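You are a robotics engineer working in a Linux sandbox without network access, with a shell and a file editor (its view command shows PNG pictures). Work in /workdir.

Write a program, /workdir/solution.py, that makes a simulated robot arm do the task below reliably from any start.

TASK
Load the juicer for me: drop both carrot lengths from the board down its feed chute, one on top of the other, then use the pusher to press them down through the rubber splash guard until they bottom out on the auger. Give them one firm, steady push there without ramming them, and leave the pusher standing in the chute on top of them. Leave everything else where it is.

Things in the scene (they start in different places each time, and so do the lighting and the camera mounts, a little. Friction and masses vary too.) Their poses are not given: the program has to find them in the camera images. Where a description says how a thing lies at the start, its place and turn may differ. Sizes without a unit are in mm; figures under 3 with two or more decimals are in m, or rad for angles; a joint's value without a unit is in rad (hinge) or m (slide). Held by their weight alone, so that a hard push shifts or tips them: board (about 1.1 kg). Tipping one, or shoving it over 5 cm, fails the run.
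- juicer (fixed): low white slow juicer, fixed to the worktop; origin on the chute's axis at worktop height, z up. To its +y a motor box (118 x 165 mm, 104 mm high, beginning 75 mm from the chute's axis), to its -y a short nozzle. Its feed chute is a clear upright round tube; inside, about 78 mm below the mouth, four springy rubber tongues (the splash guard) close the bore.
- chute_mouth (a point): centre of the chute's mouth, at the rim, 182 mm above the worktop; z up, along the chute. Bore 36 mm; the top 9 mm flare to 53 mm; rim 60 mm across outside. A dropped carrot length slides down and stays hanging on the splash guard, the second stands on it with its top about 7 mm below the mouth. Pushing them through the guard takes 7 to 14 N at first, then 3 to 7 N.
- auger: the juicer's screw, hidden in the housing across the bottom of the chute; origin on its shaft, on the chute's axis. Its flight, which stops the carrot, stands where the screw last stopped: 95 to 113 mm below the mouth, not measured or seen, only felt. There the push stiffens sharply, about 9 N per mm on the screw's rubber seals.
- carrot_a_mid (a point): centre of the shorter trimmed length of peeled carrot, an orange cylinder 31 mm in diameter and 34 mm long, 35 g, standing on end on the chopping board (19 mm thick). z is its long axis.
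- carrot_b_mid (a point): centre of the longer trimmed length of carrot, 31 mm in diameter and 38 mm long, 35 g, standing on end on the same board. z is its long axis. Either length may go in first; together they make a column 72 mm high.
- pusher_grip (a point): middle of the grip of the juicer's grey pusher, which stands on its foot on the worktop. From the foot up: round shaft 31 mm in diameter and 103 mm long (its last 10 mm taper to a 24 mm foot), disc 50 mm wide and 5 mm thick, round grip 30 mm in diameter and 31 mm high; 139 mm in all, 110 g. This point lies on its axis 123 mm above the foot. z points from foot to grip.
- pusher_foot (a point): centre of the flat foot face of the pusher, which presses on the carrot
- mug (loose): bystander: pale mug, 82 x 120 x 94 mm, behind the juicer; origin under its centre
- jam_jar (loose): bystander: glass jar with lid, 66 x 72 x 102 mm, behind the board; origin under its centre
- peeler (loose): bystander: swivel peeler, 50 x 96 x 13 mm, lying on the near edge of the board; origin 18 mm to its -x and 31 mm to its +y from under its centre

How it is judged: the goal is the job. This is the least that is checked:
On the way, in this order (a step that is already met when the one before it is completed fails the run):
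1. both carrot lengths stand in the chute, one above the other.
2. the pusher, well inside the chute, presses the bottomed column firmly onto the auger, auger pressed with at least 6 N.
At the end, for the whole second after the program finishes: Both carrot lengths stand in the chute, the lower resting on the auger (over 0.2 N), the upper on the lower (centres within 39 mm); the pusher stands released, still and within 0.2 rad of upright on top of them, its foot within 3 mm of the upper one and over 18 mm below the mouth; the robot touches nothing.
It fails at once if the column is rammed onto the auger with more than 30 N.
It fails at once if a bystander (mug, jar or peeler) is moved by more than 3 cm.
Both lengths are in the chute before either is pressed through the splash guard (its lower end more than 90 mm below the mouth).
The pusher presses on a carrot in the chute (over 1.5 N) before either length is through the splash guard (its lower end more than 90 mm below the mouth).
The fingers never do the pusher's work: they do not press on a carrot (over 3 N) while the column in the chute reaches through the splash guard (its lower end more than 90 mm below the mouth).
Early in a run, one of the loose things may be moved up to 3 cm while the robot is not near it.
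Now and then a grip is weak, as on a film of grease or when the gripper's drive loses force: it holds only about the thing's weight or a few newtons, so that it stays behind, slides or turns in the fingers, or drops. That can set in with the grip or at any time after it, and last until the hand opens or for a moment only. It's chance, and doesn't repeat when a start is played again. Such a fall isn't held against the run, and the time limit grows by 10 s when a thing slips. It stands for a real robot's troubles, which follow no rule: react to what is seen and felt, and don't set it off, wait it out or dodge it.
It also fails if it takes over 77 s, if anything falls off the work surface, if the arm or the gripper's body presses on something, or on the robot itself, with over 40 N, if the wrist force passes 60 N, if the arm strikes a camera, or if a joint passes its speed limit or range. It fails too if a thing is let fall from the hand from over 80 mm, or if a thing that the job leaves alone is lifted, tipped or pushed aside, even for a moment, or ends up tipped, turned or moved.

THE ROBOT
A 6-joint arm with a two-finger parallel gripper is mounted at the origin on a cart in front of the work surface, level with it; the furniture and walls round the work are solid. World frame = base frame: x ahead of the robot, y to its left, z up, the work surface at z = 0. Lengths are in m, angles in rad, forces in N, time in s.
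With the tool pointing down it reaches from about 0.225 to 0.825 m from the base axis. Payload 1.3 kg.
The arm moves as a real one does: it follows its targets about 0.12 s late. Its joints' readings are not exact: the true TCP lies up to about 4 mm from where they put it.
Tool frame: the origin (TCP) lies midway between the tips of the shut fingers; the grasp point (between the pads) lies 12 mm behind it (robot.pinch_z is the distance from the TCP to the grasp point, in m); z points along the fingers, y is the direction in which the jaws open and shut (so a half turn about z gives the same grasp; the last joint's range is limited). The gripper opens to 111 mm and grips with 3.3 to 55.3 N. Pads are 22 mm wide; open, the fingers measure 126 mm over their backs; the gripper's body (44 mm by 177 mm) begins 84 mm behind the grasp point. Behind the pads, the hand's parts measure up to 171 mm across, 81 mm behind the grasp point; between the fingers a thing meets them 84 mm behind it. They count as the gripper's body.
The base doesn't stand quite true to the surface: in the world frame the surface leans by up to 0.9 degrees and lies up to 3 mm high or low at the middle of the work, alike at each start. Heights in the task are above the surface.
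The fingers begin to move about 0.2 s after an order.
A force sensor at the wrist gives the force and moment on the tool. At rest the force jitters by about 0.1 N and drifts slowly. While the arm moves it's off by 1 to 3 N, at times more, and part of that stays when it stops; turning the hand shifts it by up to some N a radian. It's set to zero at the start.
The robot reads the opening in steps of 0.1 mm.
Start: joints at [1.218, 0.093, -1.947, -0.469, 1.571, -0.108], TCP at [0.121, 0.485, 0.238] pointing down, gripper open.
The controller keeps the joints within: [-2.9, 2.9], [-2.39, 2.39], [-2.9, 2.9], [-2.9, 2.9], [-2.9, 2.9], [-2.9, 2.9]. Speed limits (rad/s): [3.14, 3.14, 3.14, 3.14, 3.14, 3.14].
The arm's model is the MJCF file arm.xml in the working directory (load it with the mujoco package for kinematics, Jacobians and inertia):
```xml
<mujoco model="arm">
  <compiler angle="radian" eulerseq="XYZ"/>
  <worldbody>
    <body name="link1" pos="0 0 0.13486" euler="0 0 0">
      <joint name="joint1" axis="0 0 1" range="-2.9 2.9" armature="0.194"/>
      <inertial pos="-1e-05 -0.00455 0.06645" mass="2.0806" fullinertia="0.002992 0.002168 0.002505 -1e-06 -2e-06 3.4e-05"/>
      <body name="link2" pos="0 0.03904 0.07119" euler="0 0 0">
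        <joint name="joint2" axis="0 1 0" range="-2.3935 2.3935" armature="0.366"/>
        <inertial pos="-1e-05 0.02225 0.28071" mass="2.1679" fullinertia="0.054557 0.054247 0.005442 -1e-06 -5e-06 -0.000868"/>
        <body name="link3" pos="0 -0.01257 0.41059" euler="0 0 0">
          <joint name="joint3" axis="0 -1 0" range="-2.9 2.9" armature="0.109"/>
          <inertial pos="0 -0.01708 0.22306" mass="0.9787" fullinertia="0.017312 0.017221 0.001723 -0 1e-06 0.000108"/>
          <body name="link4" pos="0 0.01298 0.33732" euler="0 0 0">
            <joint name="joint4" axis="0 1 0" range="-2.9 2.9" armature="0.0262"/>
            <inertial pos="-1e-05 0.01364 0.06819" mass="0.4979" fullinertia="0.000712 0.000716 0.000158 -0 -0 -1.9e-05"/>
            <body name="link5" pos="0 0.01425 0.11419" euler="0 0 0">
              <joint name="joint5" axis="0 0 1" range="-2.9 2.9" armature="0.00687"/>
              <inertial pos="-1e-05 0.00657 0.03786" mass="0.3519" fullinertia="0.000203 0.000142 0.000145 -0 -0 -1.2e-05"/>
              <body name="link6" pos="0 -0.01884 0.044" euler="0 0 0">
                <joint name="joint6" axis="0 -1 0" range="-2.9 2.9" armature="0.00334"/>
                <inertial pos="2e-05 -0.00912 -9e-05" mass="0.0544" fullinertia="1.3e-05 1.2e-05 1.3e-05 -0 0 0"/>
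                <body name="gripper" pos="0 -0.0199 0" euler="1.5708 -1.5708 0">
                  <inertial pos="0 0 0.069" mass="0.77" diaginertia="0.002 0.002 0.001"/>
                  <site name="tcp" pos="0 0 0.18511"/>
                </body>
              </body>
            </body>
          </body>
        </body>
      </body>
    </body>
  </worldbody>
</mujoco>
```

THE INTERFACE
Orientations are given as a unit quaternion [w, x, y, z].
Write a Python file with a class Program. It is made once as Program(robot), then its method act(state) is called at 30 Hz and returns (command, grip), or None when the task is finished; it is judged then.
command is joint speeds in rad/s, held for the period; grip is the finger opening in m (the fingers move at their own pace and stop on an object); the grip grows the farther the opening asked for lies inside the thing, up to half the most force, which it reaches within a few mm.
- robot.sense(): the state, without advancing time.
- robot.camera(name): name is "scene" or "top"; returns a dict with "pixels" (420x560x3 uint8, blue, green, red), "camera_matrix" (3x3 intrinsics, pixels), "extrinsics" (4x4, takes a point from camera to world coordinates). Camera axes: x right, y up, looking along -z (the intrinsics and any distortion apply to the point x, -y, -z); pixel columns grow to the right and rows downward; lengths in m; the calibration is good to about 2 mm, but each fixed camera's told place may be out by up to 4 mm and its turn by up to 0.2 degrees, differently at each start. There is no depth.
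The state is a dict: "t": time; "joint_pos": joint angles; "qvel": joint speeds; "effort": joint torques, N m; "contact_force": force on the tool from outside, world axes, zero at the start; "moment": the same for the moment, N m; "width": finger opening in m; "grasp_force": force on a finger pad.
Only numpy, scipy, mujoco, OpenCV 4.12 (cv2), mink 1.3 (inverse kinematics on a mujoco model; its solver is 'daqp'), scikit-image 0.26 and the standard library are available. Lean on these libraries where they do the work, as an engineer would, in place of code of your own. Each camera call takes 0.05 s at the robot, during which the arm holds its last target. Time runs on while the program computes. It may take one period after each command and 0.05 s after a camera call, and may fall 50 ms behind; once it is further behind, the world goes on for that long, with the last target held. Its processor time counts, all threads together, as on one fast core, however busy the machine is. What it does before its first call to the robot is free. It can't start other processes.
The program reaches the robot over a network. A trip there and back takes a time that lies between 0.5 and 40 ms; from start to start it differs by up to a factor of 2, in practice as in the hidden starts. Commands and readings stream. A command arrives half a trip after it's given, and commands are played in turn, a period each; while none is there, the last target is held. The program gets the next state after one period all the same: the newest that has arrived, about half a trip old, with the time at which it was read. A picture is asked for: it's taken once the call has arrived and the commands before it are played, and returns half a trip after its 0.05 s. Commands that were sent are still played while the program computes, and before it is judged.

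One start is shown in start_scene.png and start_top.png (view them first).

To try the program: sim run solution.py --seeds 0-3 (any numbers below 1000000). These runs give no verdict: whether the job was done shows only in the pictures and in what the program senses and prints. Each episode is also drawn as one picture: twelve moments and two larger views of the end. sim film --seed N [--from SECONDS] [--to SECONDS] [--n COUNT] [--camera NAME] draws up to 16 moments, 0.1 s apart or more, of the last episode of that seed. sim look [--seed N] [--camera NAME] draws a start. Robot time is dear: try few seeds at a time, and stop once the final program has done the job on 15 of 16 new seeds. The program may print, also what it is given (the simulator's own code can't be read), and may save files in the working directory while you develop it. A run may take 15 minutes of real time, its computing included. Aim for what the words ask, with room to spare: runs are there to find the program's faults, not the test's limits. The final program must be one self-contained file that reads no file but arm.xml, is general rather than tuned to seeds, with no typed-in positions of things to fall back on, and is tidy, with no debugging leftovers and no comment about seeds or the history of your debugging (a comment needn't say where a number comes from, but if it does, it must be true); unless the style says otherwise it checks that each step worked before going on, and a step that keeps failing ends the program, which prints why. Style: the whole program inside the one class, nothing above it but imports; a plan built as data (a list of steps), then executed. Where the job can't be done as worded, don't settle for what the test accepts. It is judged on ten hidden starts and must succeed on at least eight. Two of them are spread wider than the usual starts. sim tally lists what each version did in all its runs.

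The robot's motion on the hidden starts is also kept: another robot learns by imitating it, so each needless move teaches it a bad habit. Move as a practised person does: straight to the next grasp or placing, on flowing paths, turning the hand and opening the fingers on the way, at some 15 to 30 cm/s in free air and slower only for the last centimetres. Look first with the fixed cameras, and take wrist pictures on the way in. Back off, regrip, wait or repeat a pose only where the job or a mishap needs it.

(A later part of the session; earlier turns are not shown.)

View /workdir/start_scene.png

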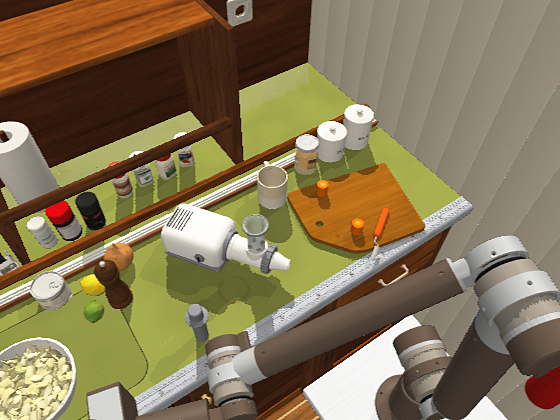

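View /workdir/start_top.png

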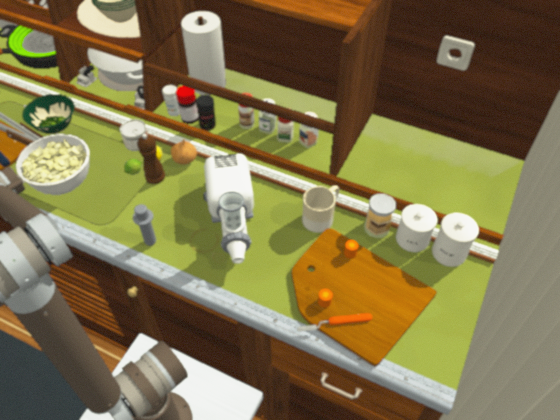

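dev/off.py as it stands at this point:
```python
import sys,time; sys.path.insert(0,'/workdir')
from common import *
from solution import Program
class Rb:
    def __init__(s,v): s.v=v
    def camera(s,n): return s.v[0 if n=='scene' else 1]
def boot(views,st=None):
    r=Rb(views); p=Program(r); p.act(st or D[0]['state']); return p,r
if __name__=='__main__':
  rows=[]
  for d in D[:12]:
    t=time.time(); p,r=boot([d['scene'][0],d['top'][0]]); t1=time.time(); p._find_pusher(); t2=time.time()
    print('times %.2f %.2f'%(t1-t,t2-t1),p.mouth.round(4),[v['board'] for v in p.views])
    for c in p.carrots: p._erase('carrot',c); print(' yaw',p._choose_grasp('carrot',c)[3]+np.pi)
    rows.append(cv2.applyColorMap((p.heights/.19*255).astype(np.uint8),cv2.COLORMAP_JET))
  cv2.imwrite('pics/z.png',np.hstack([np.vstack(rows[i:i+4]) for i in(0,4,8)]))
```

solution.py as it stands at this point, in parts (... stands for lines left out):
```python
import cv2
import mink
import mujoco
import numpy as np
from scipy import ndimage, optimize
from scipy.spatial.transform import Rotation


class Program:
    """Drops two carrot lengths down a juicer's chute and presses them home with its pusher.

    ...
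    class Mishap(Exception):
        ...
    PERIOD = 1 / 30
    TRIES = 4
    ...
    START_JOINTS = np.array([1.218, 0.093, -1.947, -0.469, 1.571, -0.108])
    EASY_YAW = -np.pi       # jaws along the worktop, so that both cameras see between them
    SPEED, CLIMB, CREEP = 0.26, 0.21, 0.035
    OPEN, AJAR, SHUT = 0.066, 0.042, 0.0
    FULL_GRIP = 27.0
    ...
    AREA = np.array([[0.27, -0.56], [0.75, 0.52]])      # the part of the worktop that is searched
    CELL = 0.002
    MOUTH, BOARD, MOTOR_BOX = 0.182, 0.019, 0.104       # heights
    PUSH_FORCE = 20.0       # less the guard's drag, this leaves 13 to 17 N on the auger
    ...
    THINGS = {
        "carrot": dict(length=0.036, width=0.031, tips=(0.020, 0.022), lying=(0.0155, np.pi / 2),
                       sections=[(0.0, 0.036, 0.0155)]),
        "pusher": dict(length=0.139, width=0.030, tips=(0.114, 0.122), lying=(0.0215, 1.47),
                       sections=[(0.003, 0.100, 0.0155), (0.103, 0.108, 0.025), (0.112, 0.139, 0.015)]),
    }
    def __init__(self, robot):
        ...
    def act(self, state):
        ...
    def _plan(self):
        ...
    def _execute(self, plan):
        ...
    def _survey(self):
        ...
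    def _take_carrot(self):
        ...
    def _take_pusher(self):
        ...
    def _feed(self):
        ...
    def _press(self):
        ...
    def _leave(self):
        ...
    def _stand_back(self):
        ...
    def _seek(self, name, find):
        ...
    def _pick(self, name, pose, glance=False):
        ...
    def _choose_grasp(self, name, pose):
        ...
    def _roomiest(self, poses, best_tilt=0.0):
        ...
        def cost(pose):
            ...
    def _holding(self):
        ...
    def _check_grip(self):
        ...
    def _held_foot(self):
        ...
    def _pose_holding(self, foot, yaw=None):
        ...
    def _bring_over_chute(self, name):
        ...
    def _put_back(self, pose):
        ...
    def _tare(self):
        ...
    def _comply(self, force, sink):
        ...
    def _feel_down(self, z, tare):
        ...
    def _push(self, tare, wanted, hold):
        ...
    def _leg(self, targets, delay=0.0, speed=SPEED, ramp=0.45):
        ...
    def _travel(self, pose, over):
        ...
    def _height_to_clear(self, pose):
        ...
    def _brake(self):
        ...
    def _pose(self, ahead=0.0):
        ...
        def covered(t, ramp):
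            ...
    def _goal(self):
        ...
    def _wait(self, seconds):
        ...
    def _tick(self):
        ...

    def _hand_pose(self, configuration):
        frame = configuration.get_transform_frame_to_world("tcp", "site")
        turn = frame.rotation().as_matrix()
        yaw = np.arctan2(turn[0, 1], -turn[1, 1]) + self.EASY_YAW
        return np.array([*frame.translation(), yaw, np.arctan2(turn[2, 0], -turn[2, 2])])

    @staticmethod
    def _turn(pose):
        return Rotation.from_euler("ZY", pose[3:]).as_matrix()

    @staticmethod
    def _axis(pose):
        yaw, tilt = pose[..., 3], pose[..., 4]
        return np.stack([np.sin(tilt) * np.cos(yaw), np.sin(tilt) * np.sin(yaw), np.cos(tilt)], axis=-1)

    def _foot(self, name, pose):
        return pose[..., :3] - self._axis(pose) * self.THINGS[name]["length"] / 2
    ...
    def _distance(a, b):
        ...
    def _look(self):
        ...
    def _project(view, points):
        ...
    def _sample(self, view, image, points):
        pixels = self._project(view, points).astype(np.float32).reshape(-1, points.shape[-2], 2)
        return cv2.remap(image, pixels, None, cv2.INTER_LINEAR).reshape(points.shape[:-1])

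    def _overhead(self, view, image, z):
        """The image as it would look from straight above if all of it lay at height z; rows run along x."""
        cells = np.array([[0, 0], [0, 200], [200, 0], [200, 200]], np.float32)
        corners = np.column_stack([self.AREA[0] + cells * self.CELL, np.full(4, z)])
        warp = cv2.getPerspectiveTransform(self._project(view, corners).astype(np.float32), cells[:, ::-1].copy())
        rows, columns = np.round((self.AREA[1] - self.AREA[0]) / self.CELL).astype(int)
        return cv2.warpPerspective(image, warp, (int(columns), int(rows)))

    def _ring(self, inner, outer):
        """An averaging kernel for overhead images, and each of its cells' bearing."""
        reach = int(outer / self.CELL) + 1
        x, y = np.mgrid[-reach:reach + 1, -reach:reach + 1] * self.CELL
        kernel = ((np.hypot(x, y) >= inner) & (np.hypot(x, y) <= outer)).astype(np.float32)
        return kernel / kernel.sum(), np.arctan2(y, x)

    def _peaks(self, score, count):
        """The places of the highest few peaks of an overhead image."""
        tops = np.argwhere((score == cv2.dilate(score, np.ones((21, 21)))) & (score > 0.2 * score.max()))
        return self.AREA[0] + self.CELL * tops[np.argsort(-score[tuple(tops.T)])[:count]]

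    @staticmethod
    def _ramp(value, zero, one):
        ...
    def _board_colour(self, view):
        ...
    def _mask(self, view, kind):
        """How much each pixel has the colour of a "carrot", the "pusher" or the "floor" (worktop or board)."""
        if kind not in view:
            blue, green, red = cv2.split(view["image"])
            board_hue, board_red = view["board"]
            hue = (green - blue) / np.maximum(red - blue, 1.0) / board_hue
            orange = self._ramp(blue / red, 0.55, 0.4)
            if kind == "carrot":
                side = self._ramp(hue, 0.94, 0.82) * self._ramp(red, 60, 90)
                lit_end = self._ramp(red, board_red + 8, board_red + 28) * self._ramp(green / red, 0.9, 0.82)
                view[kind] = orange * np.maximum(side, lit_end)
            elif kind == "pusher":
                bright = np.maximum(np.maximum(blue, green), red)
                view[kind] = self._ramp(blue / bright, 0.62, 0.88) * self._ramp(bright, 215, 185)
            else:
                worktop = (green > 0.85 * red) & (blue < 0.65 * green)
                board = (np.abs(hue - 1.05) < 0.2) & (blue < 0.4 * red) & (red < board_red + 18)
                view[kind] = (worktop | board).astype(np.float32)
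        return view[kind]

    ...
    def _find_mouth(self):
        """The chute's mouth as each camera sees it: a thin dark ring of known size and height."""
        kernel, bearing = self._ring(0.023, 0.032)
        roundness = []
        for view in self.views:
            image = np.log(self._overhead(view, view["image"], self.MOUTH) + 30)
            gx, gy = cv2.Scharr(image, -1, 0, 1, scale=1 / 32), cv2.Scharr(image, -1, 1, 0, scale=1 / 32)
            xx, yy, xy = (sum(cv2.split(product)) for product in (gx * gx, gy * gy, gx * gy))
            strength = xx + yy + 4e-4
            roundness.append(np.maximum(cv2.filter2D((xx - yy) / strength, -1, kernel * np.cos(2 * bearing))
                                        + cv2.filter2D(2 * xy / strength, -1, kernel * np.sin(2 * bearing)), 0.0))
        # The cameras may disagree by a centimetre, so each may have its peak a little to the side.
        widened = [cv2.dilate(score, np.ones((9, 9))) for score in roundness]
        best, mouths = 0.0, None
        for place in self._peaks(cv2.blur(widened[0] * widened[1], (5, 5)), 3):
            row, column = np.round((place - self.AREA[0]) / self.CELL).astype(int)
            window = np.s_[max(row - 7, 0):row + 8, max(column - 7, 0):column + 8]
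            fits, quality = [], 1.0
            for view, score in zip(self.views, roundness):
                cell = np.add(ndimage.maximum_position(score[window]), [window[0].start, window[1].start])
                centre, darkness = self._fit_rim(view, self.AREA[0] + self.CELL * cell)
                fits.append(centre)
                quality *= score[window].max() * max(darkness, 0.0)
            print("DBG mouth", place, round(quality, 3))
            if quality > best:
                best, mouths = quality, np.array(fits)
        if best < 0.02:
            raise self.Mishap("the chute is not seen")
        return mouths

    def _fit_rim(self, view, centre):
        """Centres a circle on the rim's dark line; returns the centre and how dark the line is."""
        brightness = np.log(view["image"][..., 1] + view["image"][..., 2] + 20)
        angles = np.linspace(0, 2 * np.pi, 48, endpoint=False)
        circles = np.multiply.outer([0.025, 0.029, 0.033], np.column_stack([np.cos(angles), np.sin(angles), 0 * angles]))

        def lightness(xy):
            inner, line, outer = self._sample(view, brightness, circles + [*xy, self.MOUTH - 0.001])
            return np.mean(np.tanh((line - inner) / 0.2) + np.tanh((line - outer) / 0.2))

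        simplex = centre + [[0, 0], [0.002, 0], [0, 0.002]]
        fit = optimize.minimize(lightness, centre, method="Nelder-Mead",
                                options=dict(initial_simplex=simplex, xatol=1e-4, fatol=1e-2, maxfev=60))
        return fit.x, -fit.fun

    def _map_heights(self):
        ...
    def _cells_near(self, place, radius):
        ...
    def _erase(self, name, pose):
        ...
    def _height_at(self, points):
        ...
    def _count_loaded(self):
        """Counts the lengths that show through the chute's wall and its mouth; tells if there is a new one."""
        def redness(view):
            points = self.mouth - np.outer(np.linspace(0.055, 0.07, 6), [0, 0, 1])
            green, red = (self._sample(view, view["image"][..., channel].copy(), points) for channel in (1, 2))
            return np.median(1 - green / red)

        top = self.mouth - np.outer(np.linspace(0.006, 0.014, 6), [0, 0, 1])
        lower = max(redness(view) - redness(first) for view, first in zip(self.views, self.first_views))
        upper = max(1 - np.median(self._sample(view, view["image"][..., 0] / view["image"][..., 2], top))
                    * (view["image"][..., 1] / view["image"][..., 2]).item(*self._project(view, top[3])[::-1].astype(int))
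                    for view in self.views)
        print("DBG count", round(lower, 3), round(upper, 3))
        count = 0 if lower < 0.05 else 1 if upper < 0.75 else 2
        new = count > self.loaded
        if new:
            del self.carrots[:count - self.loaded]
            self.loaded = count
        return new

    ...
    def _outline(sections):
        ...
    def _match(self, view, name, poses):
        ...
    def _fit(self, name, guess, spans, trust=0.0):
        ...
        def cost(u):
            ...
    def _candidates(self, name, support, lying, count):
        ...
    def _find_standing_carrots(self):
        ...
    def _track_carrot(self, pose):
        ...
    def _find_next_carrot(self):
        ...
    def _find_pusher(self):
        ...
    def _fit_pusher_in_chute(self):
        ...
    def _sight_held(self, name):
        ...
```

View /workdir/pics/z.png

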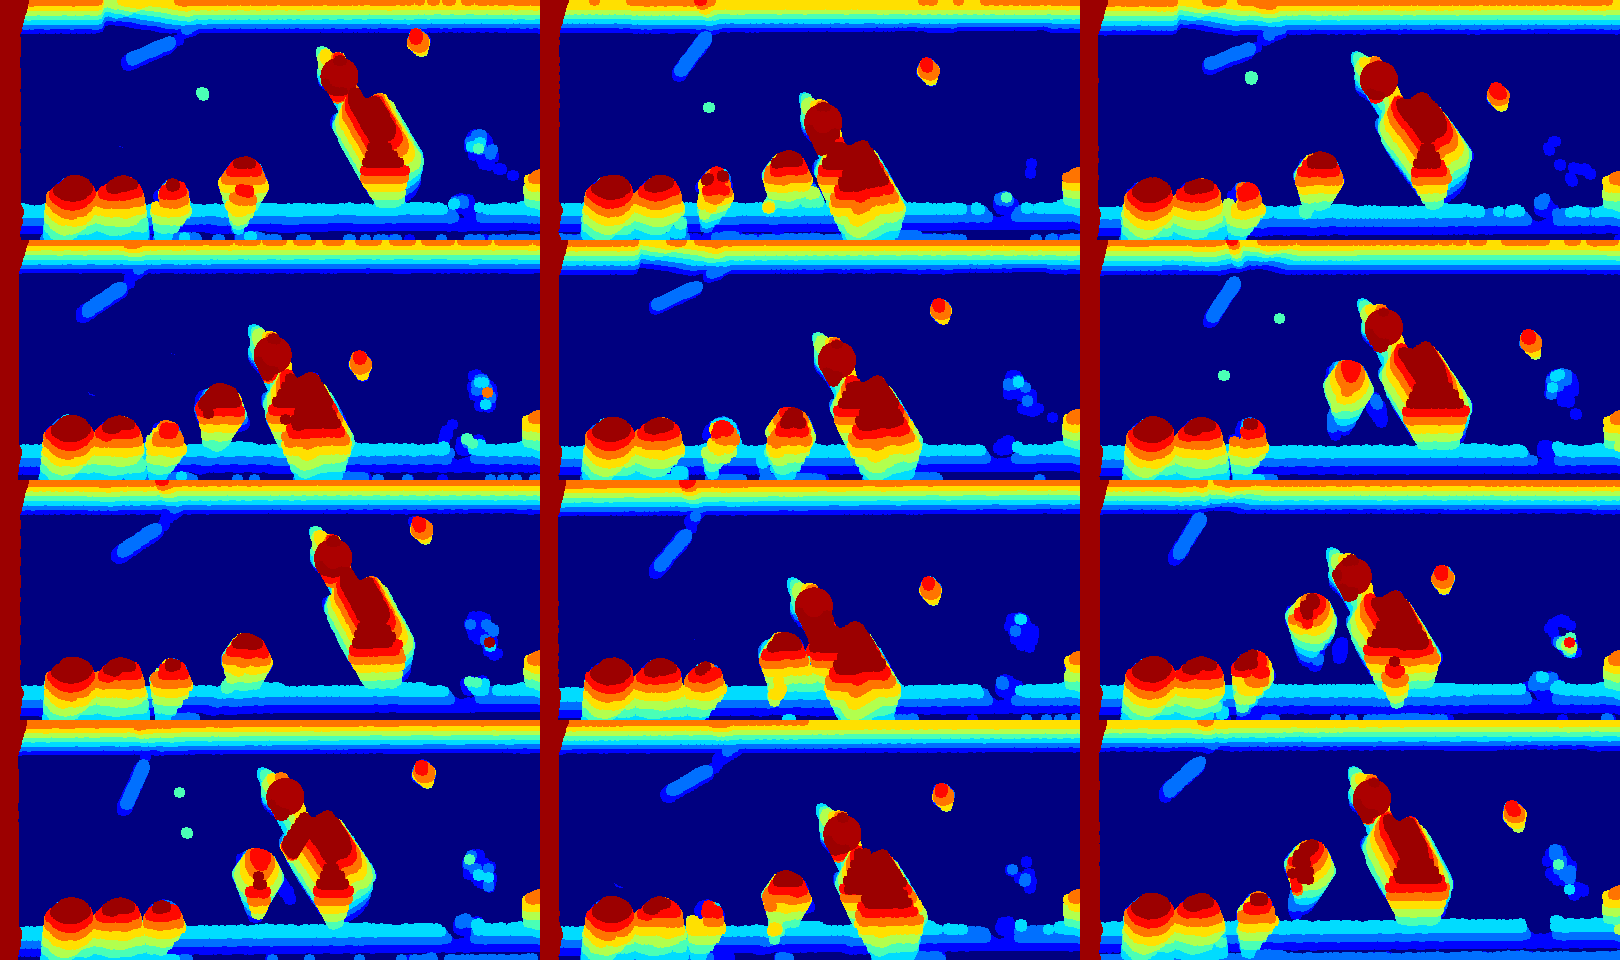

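```bash
cd /workdir; python - <<'E'
import re
s=open('solution.py').read()
a=s.index('        tops = np.argwhere'); b=s.index('    @staticmethod\n    def _ramp')
s=s[:a]+'''        score, places = score.copy(), []
        for _ in range(count):
            column, row = cv2.minMaxLoc(score)[3]
            places.append(self.AREA[0] + self.CELL * np.array([row, column]))
            cv2.circle(score, (column, row), round(0.028 / self.CELL), -1.0, cv2.FILLED)
        return places

'''+s[b:]
s=s.replace('''                board = (np.abs(hue - 1.05) < 0.2) & (blue < 0.4 * red) & (red < board_red + 18)
                view[kind] = (worktop | board).astype(np.float32)''','''                board = (hue > 0.9) & (blue < 0.4 * red) & (red > 0.4 * board_red)
                view[kind] = (worktop | board) * (1 - self._mask(view, "carrot"))''')
open('solution.py','w').write(s)
E
python dev/off.py | grep -E "mouth|times|yaw 0.[1-9]|yaw -"; cat > dev/m.py <<'E'
from off import *
import cProfile,pstats
rows=[]
for k in (7,11,8):
    d=D[k]; p,r=boot([d['scene'][0],d['top'][0]])
    for v in p.views:
        rows.append(np.hstack([np.clip(v['image'],0,255).astype(np.uint8)]+[cv2.cvtColor((p._mask(v,m)*255).astype(np.uint8),cv2.COLOR_GRAY2BGR) for m in('carrot','floor')])[90:370])
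cv2.imwrite('pics/m.png',np.vstack(rows))
cProfile.run("boot([d['scene'][0],d['top'][0]])",'/tmp/pr'); pstats.Stats('/tmp/pr').sort_stats('cumtime').print_stats(28)
E
python dev/m.py | grep -v DBG | cut -c1-150
```

View /workdir/pics/m.png

```text
DBG mouth [0.422 0.116] 0.829
DBG mouth [ 0.616 -0.234] 0.027
DBG mouth [0.552 0.418] 0.06
times 0.65 0.10 [0.422 0.118 0.182] [(0.5335067510604858, 198.85000610351562), (0.5866060256958008, 202.4265594482422)]
DBG mouth [ 0.5   -0.018] 0.755
DBG mouth [ 0.614 -0.244] 0.014
DBG mouth [ 0.544 -0.138] 0.068
times 0.66 0.07 [ 0.4991 -0.0157  0.182 ] [(0.5321246981620789, 188.40625), (0.5998905301094055, 192.025390625)]
DBG mouth [0.426 0.102] 0.437
DBG mouth [ 0.614 -0.238] 0.024
DBG mouth [ 0.598 -0.17 ] 0.062
times 0.59 0.10 [0.4246 0.1055 0.182 ] [(0.5374289751052856, 185.2853546142578), (0.5906535387039185, 190.703125)]
DBG mouth [0.422 0.006] 0.246
DBG mouth [ 0.608 -0.254] 0.018
DBG mouth [0.552 0.414] 0.026
times 0.78 0.19 [0.4228 0.0097 0.182 ] [(0.5439374446868896, 185.64453125), (0.5955886840820312, 192.248046875)]
DBG mouth [0.51  0.004] 0.426
DBG mouth [0.548 0.412] 0.067
DBG mouth [0.734 0.428] 0.077
times 0.89 0.18 [0.5137 0.0055 0.182 ] [(0.5286059379577637, 202.42422485351562), (0.5907222032546997, 205.68124389648438)]
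DBG mouth [0.51 0.03] 0.344
DBG mouth [0.55  0.414] 0.036
DBG mouth [ 0.386 -0.038] 0.099
times 0.87 0.18 [0.5092 0.033  0.182 ] [(0.534415602684021, 211.11953735351562), (0.5743281245231628, 209.8125)]
DBG mouth [ 0.522 -0.016] 0.352
DBG mouth [ 0.614 -0.246] 0.03
DBG mouth [0.554 0.418] 0.016
times 0.91 0.17 [ 0.5217 -0.0134  0.182 ] [(0.5233083367347717, 194.8976593017578), (0.5879629254341125, 194.51406860351562)]
DBG mouth [0.498 0.042] 0.595
DBG mouth [ 0.612 -0.244] 0.034
DBG mouth [0.722 0.118] 0.011
times 0.89 0.16 [0.4965 0.0438 0.182 ] [(0.5344241261482239, 202.3039093017578), (0.5910885334014893, 197.52734375)]
DBG mouth [0.428 0.034] 0.545
DBG mouth [ 0.61  -0.248] 0.036
DBG mouth [0.552 0.416] 0.08
times 0.86 0.20 [0.4288 0.0368 0.182 ] [(0.5115892291069031, 213.14453125), (0.5666669607162476, 209.7624969482422)]
DBG mouth [0.446 0.042] 0.17
DBG mouth [ 0.612 -0.242] 0.045
DBG mouth [0.738 0.37 ] 0.018
times 0.93 0.18 [0.4441 0.0468 0.182 ] [(0.5394651293754578, 189.4148406982422), (0.5884425640106201, 196.94686889648438)]
DBG mouth [ 0.46  -0.018] 0.309
DBG mouth [0.726 0.116] 0.019
DBG mouth [ 0.602 -0.236] 0.021
times 1.00 0.18 [ 0.4619 -0.0155  0.182 ] [(0.516638457775116, 192.751953125), (0.5800377130508423, 189.3748016357422)]
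 yaw 0.5
DBG mouth [0.422 0.02 ] 0.799
DBG mouth [0.728 0.428] 0.067
DBG mouth [0.544 0.414] 0.05
times 0.97 0.19 [0.4256 0.0231 0.182 ] [(0.5331411957740784, 168.33438110351562), (0.5927788019180298, 190.23828125)]
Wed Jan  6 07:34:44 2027    /tmp/pr

         40768 function calls (40729 primitive calls) in 0.817 seconds

   Ordered by: cumulative time
   List reduced from 405 to 28 due to restriction <28>

   ncalls  tottime  percall  cumtime  percall filename:lineno(function)
        1    0.000    0.000    0.809    0.809 /workdir/solution.py:69(act)
     32/1    0.000    0.000    0.809    0.809 {built-in method builtins.next}
        1    0.000    0.000    0.809    0.809 /workdir/solution.py:91(_execute)
        1    0.000    0.000    0.809    0.809 /workdir/solution.py:117(_survey)
        1    0.017    0.017    0.404    0.404 /workdir/solution.py:535(_find_mouth)
        4    0.273    0.068    0.273    0.068 {filter2D}
        1    0.000    0.000    0.236    0.236 /workdir/solution.py:691(_find_standing_carrots)
        1    0.002    0.002    0.235    0.235 /workdir/solution.py:671(_candidates)
        3    0.001    0.000    0.184    0.061 /workdir/solution.py:655(_fit)
       90    0.043    0.000    0.160    0.002 /workdir/solution.py:638(_match)
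        1    0.012    0.012    0.139    0.139 /workdir/solution.py:580(_map_heights)
       34    0.003    0.000    0.122    0.004 /workdir/solution.py:660(cost)
       24    0.005    0.000    0.099    0.004 /workdir/solution.py:477(_overhead)
       24    0.082    0.003    0.082    0.003 {warpPerspective}
        6    0.010    0.002    0.075    0.013 /workdir/solution.py:565(_fit_rim)
      331    0.004    0.000    0.072    0.000 /workdir/solution.py:473(_sample)
      355    0.053    0.000    0.053    0.000 /workdir/solution.py:468(_project)
  112/110    0.022    0.000    0.047    0.000 /workdir/solution.py:513(_mask)
```

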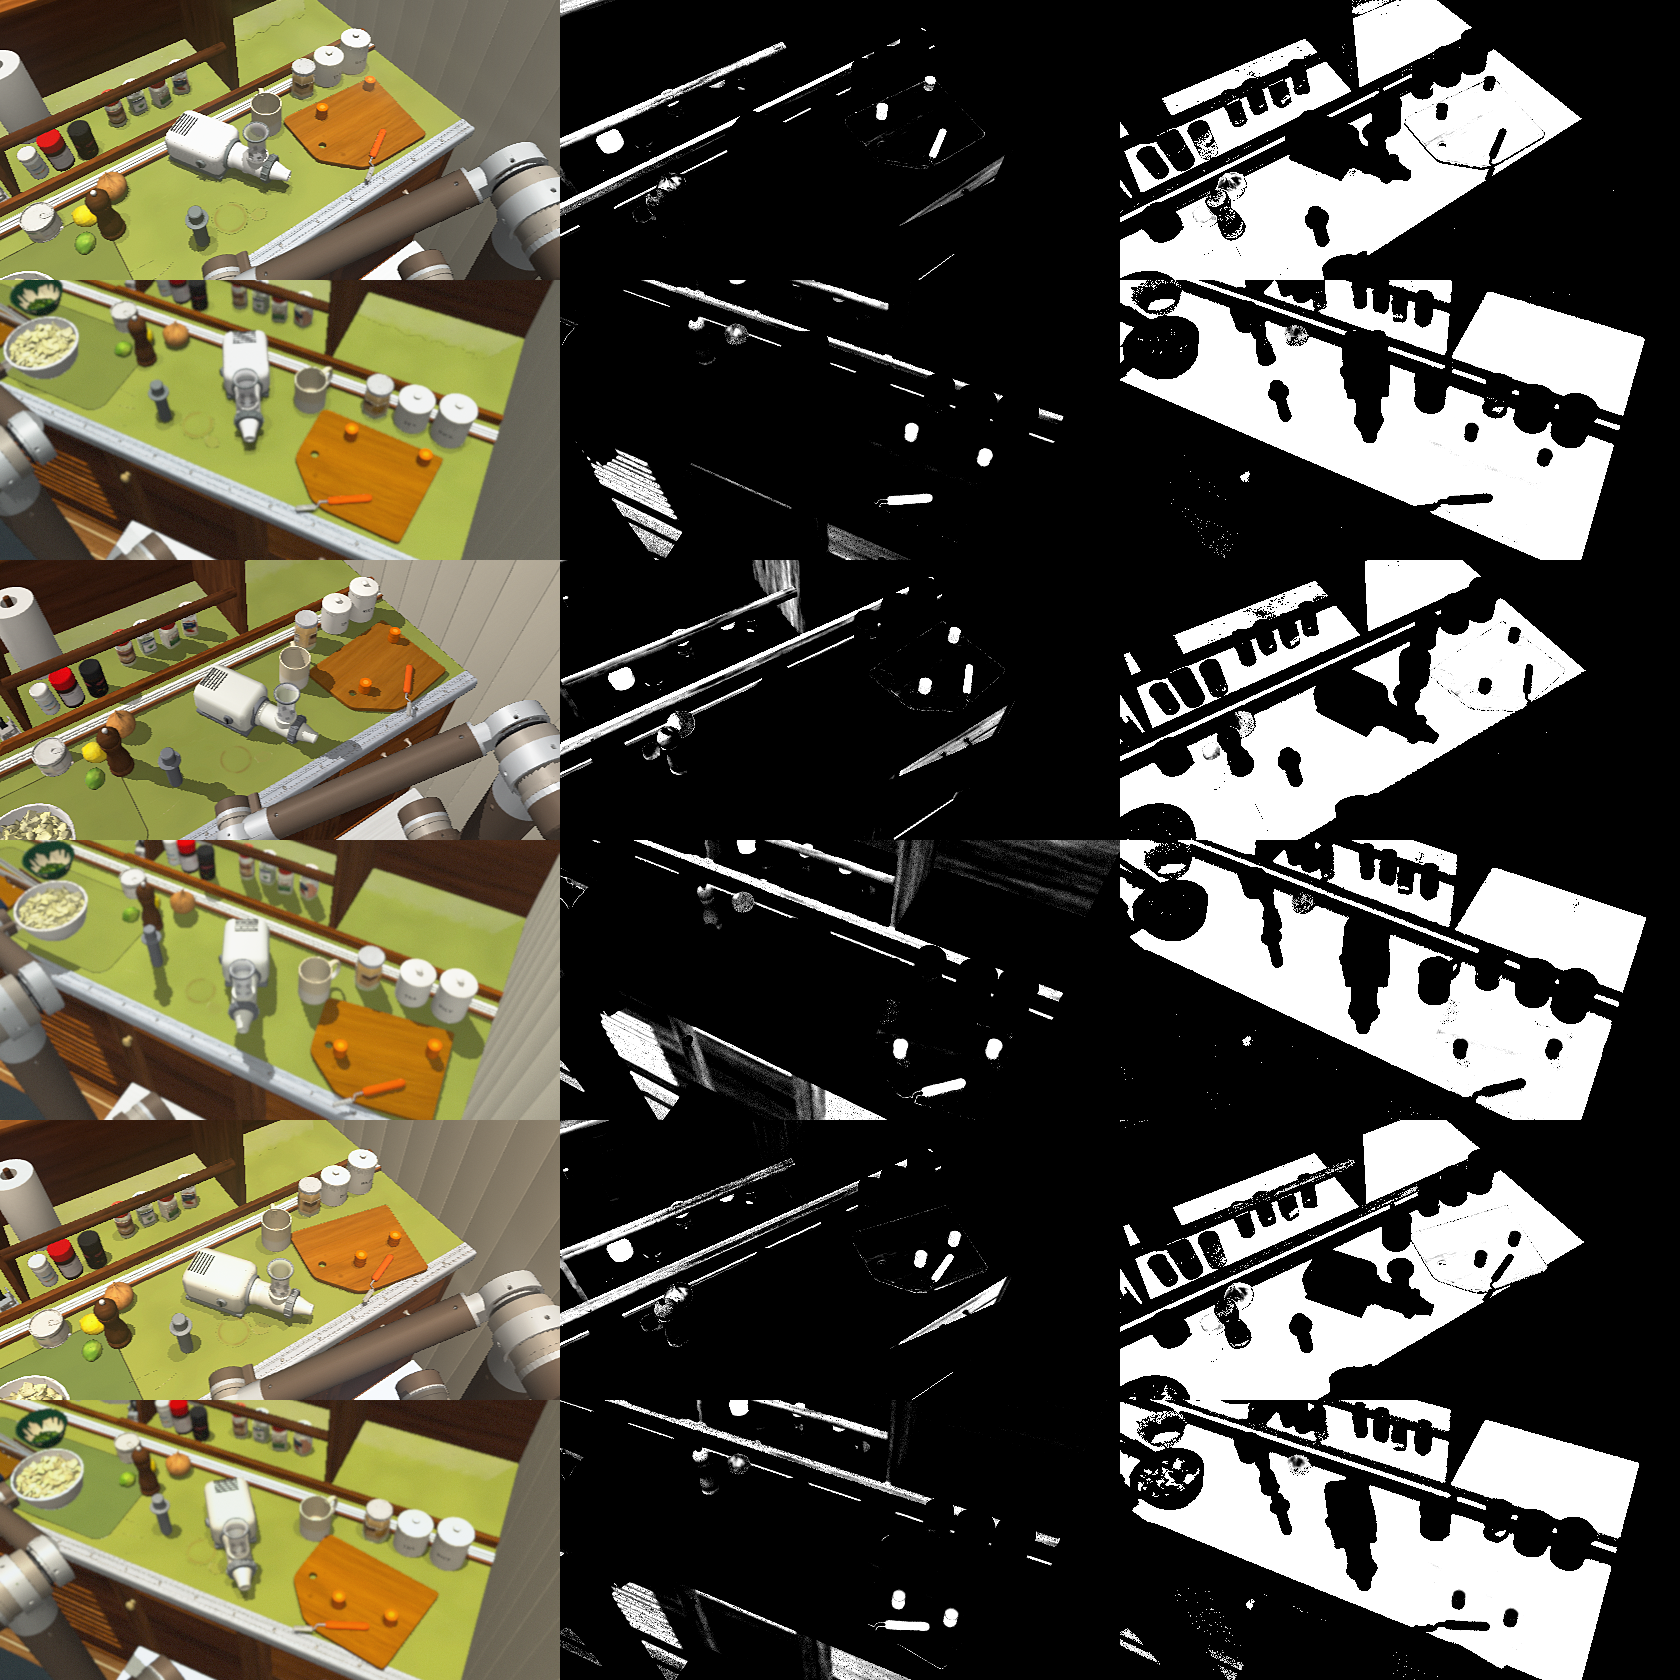

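```bash
cd /workdir; python - <<'E'
s=open('solution.py').read()
def rep(a,b):
    global s
    assert s.count(a)==1,a
    s=s.replace(a,b)
def cut(a,b,new):
    global s
    i=s.index(a); j=s.index(b,i); s=s[:i]+new+s[j:]
rep("import ndimage, optimize","import ndimage, optimize, signal")
cut("    def _ring(","    def _peaks(","")
cut("        kernel, bearing = self._ring","        # The cameras may","""        x, y = np.mgrid[-16:17, -16:17] * self.CELL
        ring = (np.abs(np.hypot(x, y) - 0.0275) < 0.0045) * np.exp(-2j * np.arctan2(y, x))
        roundness = []
        for view in self.views:
            # Edge directions as doubled angles, so that dark-to-light and light-to-dark count alike.
            image = np.log(self._overhead(view, view["image"], self.MOUTH) + 30)
            gx, gy = cv2.Scharr(image, -1, 0, 1, scale=1 / 32), cv2.Scharr(image, -1, 1, 0, scale=1 / 32)
            xx, yy, xy = (sum(cv2.split(product)) for product in (gx * gx, gy * gy, gx * gy))
            edges = (xx - yy + 2j * xy) / (xx + yy + 4e-4)
            roundness.append(np.maximum(signal.fftconvolve(edges, ring / np.abs(ring).sum(), "same").real, 0.0))
""")
rep("fits, quality = [], 1.0","fits, quality = [], self._motor_box_beside(place)")
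rep("(5, 5)), 3):","(5, 5)), 4):")
rep("    def _fit_rim(",'''    def _motor_box_beside(self, place):
        """How much of a colourless box top both cameras see at the motor box's distance from `place`."""
        along, across = np.meshgrid(np.linspace(0.10, 0.21, 6), np.linspace(-0.04, 0.04, 4))
        spots = np.outer(np.exp(1j * np.arange(0, 2 * np.pi, 0.1)), along + 1j * across)
        points = np.stack([place[0] + spots.real, place[1] + spots.imag, np.full(spots.shape, self.MOTOR_BOX)], axis=-1)
        colours = [self._sample(view, view["image"], points) for view in self.views]
        white = np.all([colour.min(axis=-1) > 0.78 * colour.max(axis=-1) for colour in colours], axis=0)
        return white.mean(axis=1).max() ** 2

    def _fit_rim(''')
rep(".reshape(points.shape[:-1])",".reshape(points.shape[:-1] + image.shape[2:])")
rep("blue / red, 0.55, 0.4)","blue / red, 0.62, 0.48)")
rep('''                view[kind] = (worktop | board) * (1 - self._mask(view, "carrot"))''','''                floor = (worktop | board) * (1 - self._mask(view, "carrot"))
                view[kind] = cv2.morphologyEx(floor, cv2.MORPH_OPEN, np.ones((5, 5)))''')
cut("        def redness(view):","        print(\"DBG count",'''        def redness(view):
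            _, green, red = self._sample(view, view["image"], self.mouth - np.outer(np.linspace(0.055, 0.07, 6), [0, 0, 1])).T
            return np.median(1 - green / red)

        top = self.mouth - np.outer(np.linspace(0.006, 0.014, 6), [0, 0, 1])
        lower = max(redness(view) - redness(first) for view, first in zip(self.views, self.first_views))
        upper = max(self._sample(view, self._mask(view, "carrot"), top).mean() for view in self.views)
''')
cut("        top = self.mouth - np.outer","        lower =","        top = self.mouth - np.outer(np.linspace(0.006, 0.014, 6), [0, 0, 1])\n")
rep('''        upper = max(self._sample(view, self._mask(view, "carrot"), top).mean() for view in self.views)
''','''        upper = max(np.median(1 - blue / red) for blue, _, red in (self._sample(view, view["image"], top).T for view in self.views))
''')
rep("upper < 0.75","upper < 0.45")
open('solution.py','w').write(s)
E
cat > dev/mk.py <<'E'
import sys
s=open('/workdir/solution.py').read()
s+='''

import pickle, time, os
_P=Program
class Program(_P):
    def __init__(s,r):
        s.log=[];s.pics=[];s.tag='';s.id=time.time_ns(); print('ID',s.id); _P.__init__(s,r)
    def _look(s):
        cam=s.robot; got=[]
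        class R:
            def camera(_,n): got.append(cam.camera(n)); return got[-1]
        s.robot=R()
        try: _P._look(s)
        finally: s.robot=cam
        s.pics.append((s.where(),s.state['t'],s.hand.copy(),got))
        s.extra=getattr(s,'extra',[])+[dict(held=s.held,state=s.state)]
    def where(s):
        g=s.commands; n=[]
        while g is not None and hasattr(g,'gi_code'): n.append(g.gi_code.co_name); g=g.gi_yieldfrom
        n=[x for x in n if x!='_wait']; return n[-1].strip('_')[:9]
    def act(s,st):
        r=_P.act(s,st)
        s.log.append(dict(st,tcp=s.hand[:3].copy(),hand=s.hand.copy(),pose=s._pose(),tag=s.where(),qc=s.commanded.q.copy(),grip=s.grip))
        L=s.log
        if len(L)>2 and L[-2]['grasp_force']>22 and st['grasp_force']<22 and s.grip==0: print('WEAK %.2f %s %.1f'%(st['t'],s.where(),st['grasp_force']))
        if r is None or len(L)%450==0: pickle.dump(dict(log=s.log,pics=s.pics,extra=s.extra,mouth=s.mouth),open('/workdir/data/run_%d.pkl'%s.id,'wb'))
        return r
'''
if len(sys.argv)>1: s+=open(sys.argv[1]).read()
open('/workdir/dev/logged.py','w').write(s)
E
python dev/off.py | grep -E "mouth|times|carrots|yaw 0.[1-9]|yaw -" | cut -c1-110 | paste - - - - - - | sed 's/DBG//g;s/mouth//g' | head -20; python dev/mk.py; sim run dev/logged.py --seeds 2-5
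```

```text
  [0.422 0.118] 0.828	  [ 0.616 -0.234] 0.021	  [0.552 0.418] 0.001	  [0.712 0.122] 0.035	 carrots [([465.9, -159.6], 0.86), ([528.4, -302.2], 0.86), ([362.6, -229.8], 0.29)]	times 0.84 0.16 [0.422 0.118 0.182] [(0.5335067510604858, 198.85000610351562), (0.5866060256958008, 202.426559
  [ 0.5   -0.018] 0.758	  [ 0.614 -0.244] 0.011	  [ 0.544 -0.136] 0.042	  [ 0.598 -0.182] 0.024	 carrots [([461.7, -201.9], 0.88), ([543.2, -362.0], 0.87), ([377.7, -326.8], 0.26)]	times 0.75 0.16 [ 0.4991 -0.0157  0.182 ] [(0.5321246981620789, 188.40625), (0.5998905301094055, 192.025390625
  [0.426 0.102] 0.438	  [ 0.614 -0.238] 0.018	  [ 0.598 -0.17 ] 0.036	  [0.736 0.37 ] 0.002	 carrots [([465.0, -352.4], 0.84), ([454.6, -245.0], 0.84), ([663.6, 375.3], 0.24)]	times 0.72 0.18 [0.4246 0.1055 0.182 ] [(0.5374289751052856, 185.2853546142578), (0.5906535387039185, 190.7031
  [0.422 0.01 ] 0.248	  [ 0.608 -0.254] 0.015	  [0.552 0.414] 0.004	  [ 0.524 -0.012] 0.01	 carrots [([422.0, -208.5], 0.89), ([502.9, -192.7], 0.88), ([373.1, -281.7], 0.36)]	times 0.77 0.19 [0.4228 0.0097 0.182 ] [(0.5439374446868896, 185.64453125), (0.5955886840820312, 192.248046875
  [0.51 0.01] 0.429	  [0.548 0.412] 0.012	  [ 0.596 -0.234] 0.022	  [ 0.586 -0.164] 0.033	 carrots [([493.7, -227.6], 0.82), ([549.6, -206.9], 0.78), ([354.4, -238.9], 0.28)]	times 0.79 0.15 [0.5137 0.0055 0.182 ] [(0.5286059379577637, 202.42422485351562), (0.5907222032546997, 205.681
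  [0.51 0.03] 0.345	  [0.55  0.414] 0.006	  [ 0.386 -0.038] 0.039	  [0.36  0.202] 0.002	 carrots [([513.6, -336.7], 0.8), ([450.6, -169.4], 0.76), ([400.1, -318.1], 0.27)]	times 0.78 0.21 [0.5092 0.033  0.182 ] [(0.534415602684021, 211.11953735351562), (0.5743281245231628, 209.8125
  [ 0.522 -0.016] 0.352	  [ 0.614 -0.244] 0.021	  [0.554 0.418] 0.003	  [ 0.618 -0.182] 0.01	 carrots [([463.6, -242.1], 0.75), ([554.2, -235.5], 0.74), ([390.0, -276.3], 0.3)]	times 0.82 0.15 [ 0.5217 -0.0134  0.182 ] [(0.5233083367347717, 194.8976593017578), (0.5879629254341125, 194.5
  [0.498 0.042] 0.597	  [ 0.612 -0.242] 0.024	  [0.718 0.114] 0.0	  [0.714 0.168] 0.002	 carrots [([559.1, -206.1], 0.87), ([566.6, -387.5], 0.59), ([379.2, -237.0], 0.28)]	times 0.71 0.14 [0.4965 0.0438 0.182 ] [(0.5344241261482239, 202.3039093017578), (0.5910885334014893, 197.5273
  [0.428 0.034] 0.547	  [ 0.61  -0.248] 0.025	  [0.552 0.416] 0.014	  [0.738 0.43 ] 0.01	 carrots [([437.4, -347.9], 0.85), ([432.3, -222.7], 0.84), ([400.1, -291.3], 0.27)]	times 0.87 0.19 [0.4288 0.0368 0.182 ] [(0.5115892291069031, 213.14453125), (0.5666669607162476, 209.762496948
  [0.446 0.044] 0.172	  [ 0.612 -0.24 ] 0.034	  [ 0.332 -0.024] 0.022	  [ 0.616 -0.174] 0.005	 carrots [([437.3, -166.3], 0.85), ([548.4, -281.4], 0.83), ([365.8, -258.8], 0.31)]	times 1.12 0.18 [0.4441 0.0468 0.182 ] [(0.5394651293754578, 189.4148406982422), (0.5884425640106201, 196.9468
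  [ 0.46  -0.016] 0.285	  [ 0.602 -0.236] 0.018	  [0.726 0.122] 0.014	  [0.424 0.134] 0.01	 carrots [([545.4, -326.7], 0.89), ([525.9, -207.7], 0.87), ([672.8, 354.0], 0.34)]	times 0.94 0.16 [ 0.4619 -0.0155  0.182 ] [(0.516638457775116, 192.751953125), (0.5800377130508423, 189.374801
 yaw 0.5	  [0.422 0.02 ] 0.805	  [0.542 0.412] 0.009	  [ 0.602 -0.232] 0.034	  [ 0.604 -0.158] 0.005	 carrots [([424.2, -232.6], 0.87), ([524.3, -424.8], 0.84), ([363.3, -333.0], 0.31)]
times 0.64 0.18 [0.4256 0.0231 0.182 ] [(0.5331411957740784, 168.33438110351562), (0.5927788019180298, 190.238					
seed 2: ran (34.75 s, 1.36 s of it while the program computed)
  peaks (forces smoothed over 0.04 s; joint_speed as a share of its limit): {'wrist_N': 18.98, 'joint_speed': 0.27}
  printed:
    ID 1799220933806812077
    DBG mouth [0.426 0.11 ] 0.437
    DBG mouth [ 0.614 -0.238] 0.019
    DBG mouth [ 0.598 -0.17 ] 0.034
    DBG mouth [0.678 0.432] 0.001
    DBG carrots [([454.5, -245.1], 0.84), ([464.7, -352.2], 0.83), ([663.8, 375.3], 0.24)]
    DBG track [-0.3  0.3  0.   0.   0. ] [0.67 0.8 ]
    DBG held carrot [-4.1  4.7  2.3  0.   0. ] [0.77 0.32]
    DBG count 0.163 0.073
    DBG track [ 0.3 -0.2  0.   0.   0. ] [0.82 0.87]
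    DBG held carrot [-5.  5.  4.  0.  0.] [0.75 0.33]
    DBG count 0.142 0.815
    DBG pusher [0.4206 0.0814 0.0695 0.     0.    ] 0.16
    DBG in chute [0.436  0.1132 0.245  0.5992 0.1988] 0.0050858281467777156 [0.07 0.  ]
    DBG pusher [0.436  0.1132 0.245  0.5992 0.1988] 0.07
    DBG pusher [0.5153 0.1378 0.0215 5.2658 1.47  ] 0.2
    DBG pusher [ 0.2883 -0.0755  0.0215  4.6827  1.47  ] 0.2
    DBG pusher [0.3824 0.2934 0.0695 0.     0.    ] 0.61
    DBG held pusher [-0.2  3.2  2.6  0.   0. ] [0.52 0.46]
    DBG in chute [ 0.4236  0.1046  0.2208 -2.447   0.0177] 0.03067849983760157 [0.49 0.44]
    Done: the carrots are on the auger and the pusher stands on them.
seed 3: ran (28.38 s, 0.14 s of it while the program computed)
  peaks (forces smoothed over 0.04 s; joint_speed as a share of its limit): {'wrist_N': 18.72, 'joint_speed': 0.24}
  printed:
    ID 1799220933751355293
    DBG mouth [0.422 0.01 ] 0.255
    DBG mouth [ 0.608 -0.254] 0.015
    DBG mouth [0.552 0.414] 0.011
    DBG mouth [ 0.526 -0.008] 0.008
    DBG carrots [([422.0, -208.5], 0.9), ([502.6, -192.8], 0.87), ([372.8, -281.3], 0.35)]
    DBG track [-1.1  0.1  0.   0.   0. ] [0.82 0.67]
    DBG held carrot [-3.3 -0.4  2.6  0.   0. ] [0.67 0.68]
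    DBG count 0.168 0.156
    DBG track [0. 0. 0. 0. 0.] [0.65 0.86]
    DBG held carrot [-3.8 -0.5  3.   0.   0. ] [0.66 0.67]
    DBG count 0.167 0.82
    DBG pusher [0.398  0.2793 0.0695 0.     0.    ] 0.39
    DBG held pusher [0.8 0.6 1.5 0.  0. ] [0.45 0.56]
    DBG in chute [0.4211 0.0109 0.2137 2.5598 0.0295] 0.03777557824855246 [0.36 0.4 ]
    Done: the carrots are on the auger and the pusher stands on them.
seed 4: ran (31.99 s, 0.15 s of it while the program computed)
  peaks (forces smoothed over 0.04 s; joint_speed as a share of its limit): {'wrist_N': 18.31, 'joint_speed': 0.23}
  printed:
    ID 1799220933815922244
    DBG mouth [0.51  0.004] 0.424
    DBG mouth [0.548 0.412] 0.01
    DBG mouth [ 0.596 -0.234] 0.022
    DBG mouth [0.734 0.428] 0.008
    DBG carrots [([493.8, -227.3], 0.84), ([549.6, -207.0], 0.78), ([353.9, -238.6], 0.28)]
    DBG track [-0.4  0.   0.   0.   0. ] [0.89 0.79]
    DBG held carrot [ 0.4 -0.5 -2.9  0.   0. ] [0.61 0.57]
    DBG count 0.194 0.101
    DBG track [ 0.2 -0.2  0.   0.   0. ] [0.8  0.83]
    DBG held carrot [-1.2 -1.8  0.8  0.   0. ] [0.64 0.58]
    DBG count 0.174 0.934
    DBG pusher [0.4285 0.2082 0.0695 0.     0.    ] 0.42
    WEAK 18.32 brake 15.5
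    19.1 s, press: the grip went weak
    DBG count 0.179 0.954
    DBG pusher [0.4294 0.205  0.0695 0.     0.    ] 0.57
    DBG held pusher [-0.5  0.7 -1.2  0.   0. ] [0.42 0.52]
    DBG in chute [0.513  0.006  0.2217 2.4378 0.0122] 0.02983799252155711 [0.37 0.43]
    Done: the carrots are on the auger and the pusher stands on them.
seed 5: ran (63.05 s, 2.09 s of it while the program computed)
  peaks (forces smoothed over 0.04 s; joint_speed as a share of its limit): {'wrist_N': 18.61, 'joint_speed': 0.65}
  printed:
    ID 1799220933464313605
    DBG mouth [0.51 0.03] 0.348
    DBG mouth [0.55  0.414] 0.005
    DBG mouth [ 0.386 -0.038] 0.04
    DBG mouth [0.36  0.202] 0.001
    DBG carrots [([513.3, -336.4], 0.79), ([450.6, -169.5], 0.77), ([400.2, -318.1], 0.27)]
    DBG track [-0.2  0.4  0.   0.   0. ] [0.8  0.77]
    DBG held carrot [-3.1  0.1  4.6  0.   0. ] [0.74 0.5 ]
    DBG count 0.161 0.087
    DBG track [0.2 0.5 0.  0.  0. ] [0.01 0.84]
    WEAK 12.28 brake 15.5
    13.0 s, feed the second carrot: the grip went weak
    DBG count 0.159 0.091
    DBG track [2.  2.2 0.  0.  0. ] [0.76 0.85]
    WEAK 16.66 brake 11.6
    17.4 s, feed the second carrot: the grip went weak
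    DBG count 0.159 0.092
    DBG track [1.5 1.3 0.  0.  0. ] [0.82 0.84]
    DBG held carrot [-3.2 -0.1  2.3  0.   0. ] [0.74 0.46]
    DBG count 0.137 0.924
    DBG pusher [0.3831 0.2528 0.0695 0.     0.    ] 0.39
    WEAK 27.64 bring_ove 20.7
    28.4 s, press: the grip went weak
    DBG count 0.145 0.954
    DBG pusher [0.389  0.2583 0.0695 0.     0.    ] 0.47
    32.4 s, take the pusher: the fingers closed to 0 mm on the pusher
    DBG count 0.13 0.953
    DBG pusher [0.476  0.0288 0.0695 0.     0.    ] 0.17
    DBG in chute [0.5182 0.0451 0.2404 0.9278 0.2156] 0.009526542413271277 [0.12 0.11]
    DBG pusher [0.5182 0.0451 0.2404 0.9278 0.2156] 0.12
    DBG pusher [0.4566 0.2953 0.0215 0.5228 1.47  ] 0.5
    DBG held pusher [-0.1  0.6 -1.5  0.   0. ] [0.11 0.15]
    DBG in chute [0.5047 0.0451 0.2204 1.929  0.1842] 0.02987466629329172 [0.06 0.08]
    47.0 s, leave the pusher: the pusher is not seen standing deep in the chute
    DBG count 0.137 0.081
    DBG pusher [ 0.667  -0.4474  0.0695  0.      0.    ] 0.11
    DBG in chute [ 0.5023  0.0255  0.2223 -2.3073  0.1475] 0.028478876634658118 [0.05 0.05]
    DBG pusher [ 0.5023  0.0255  0.2223 -2.3073  0.1475] 0.05
    DBG pusher [0.2863 0.2    0.0215 4.6781 1.47  ] 0.28
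    DBG pusher [0.2863 0.2    0.0215 4.6781 1.47  ] 0.28
    DBG pusher [0.4724 0.0276 0.0695 0.     0.    ] 0.17
    DBG in chute [ 0.5067  0.0321  0.2114 -2.7598  0.0384] 0.040018319711026484 [0.35 0.43]
    DBG pusher [ 0.5067  0.0321  0.2114 -2.7598  0.0384] 0.43
    55.1 s, take the pusher: the fingers closed to 49 mm on the pusher
    DBG count 0.142 0.053
    DBG pusher [0.4714 0.0261 0.0695 0.     0.    ] 0.17
    DBG in chute [ 0.5063  0.0324  0.2142 -2.9034  0.0419] 0.037238659310871336 [0.36 0.28]
    DBG pusher [ 0.5063  0.0324  0.2142 -2.9034  0.0419] 0.36
    58.3 s, take the pusher: the fingers closed to 48 mm on the pusher
    DBG count 0.144 0.051
    DBG pusher [0.4712 0.0261 0.0695 0.     0.    ] 0.17
    DBG in chute [ 0.507   0.0321  0.2132 -2.7019  0.0349] 0.038269414612809916 [0.36 0.28]
    DBG pusher [ 0.507   0.0321  0.2132 -2.7019  0.0349] 0.36
    61.6 s, take the pusher: the fingers closed to 49 mm on the pusher
    Giving up: 'take the pusher' failed 4 times (the fingers closed to 49 mm on the pusher).
seed 2 drawn, picture: /workdir/pics/film_18_2.png
seed 3 drawn, picture: /workdir/pics/film_18_3.png
seed 4 drawn, picture: /workdir/pics/film_18_4.png
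seed 5 drawn, picture: /workdir/pics/film_18_5.png
4 run
```

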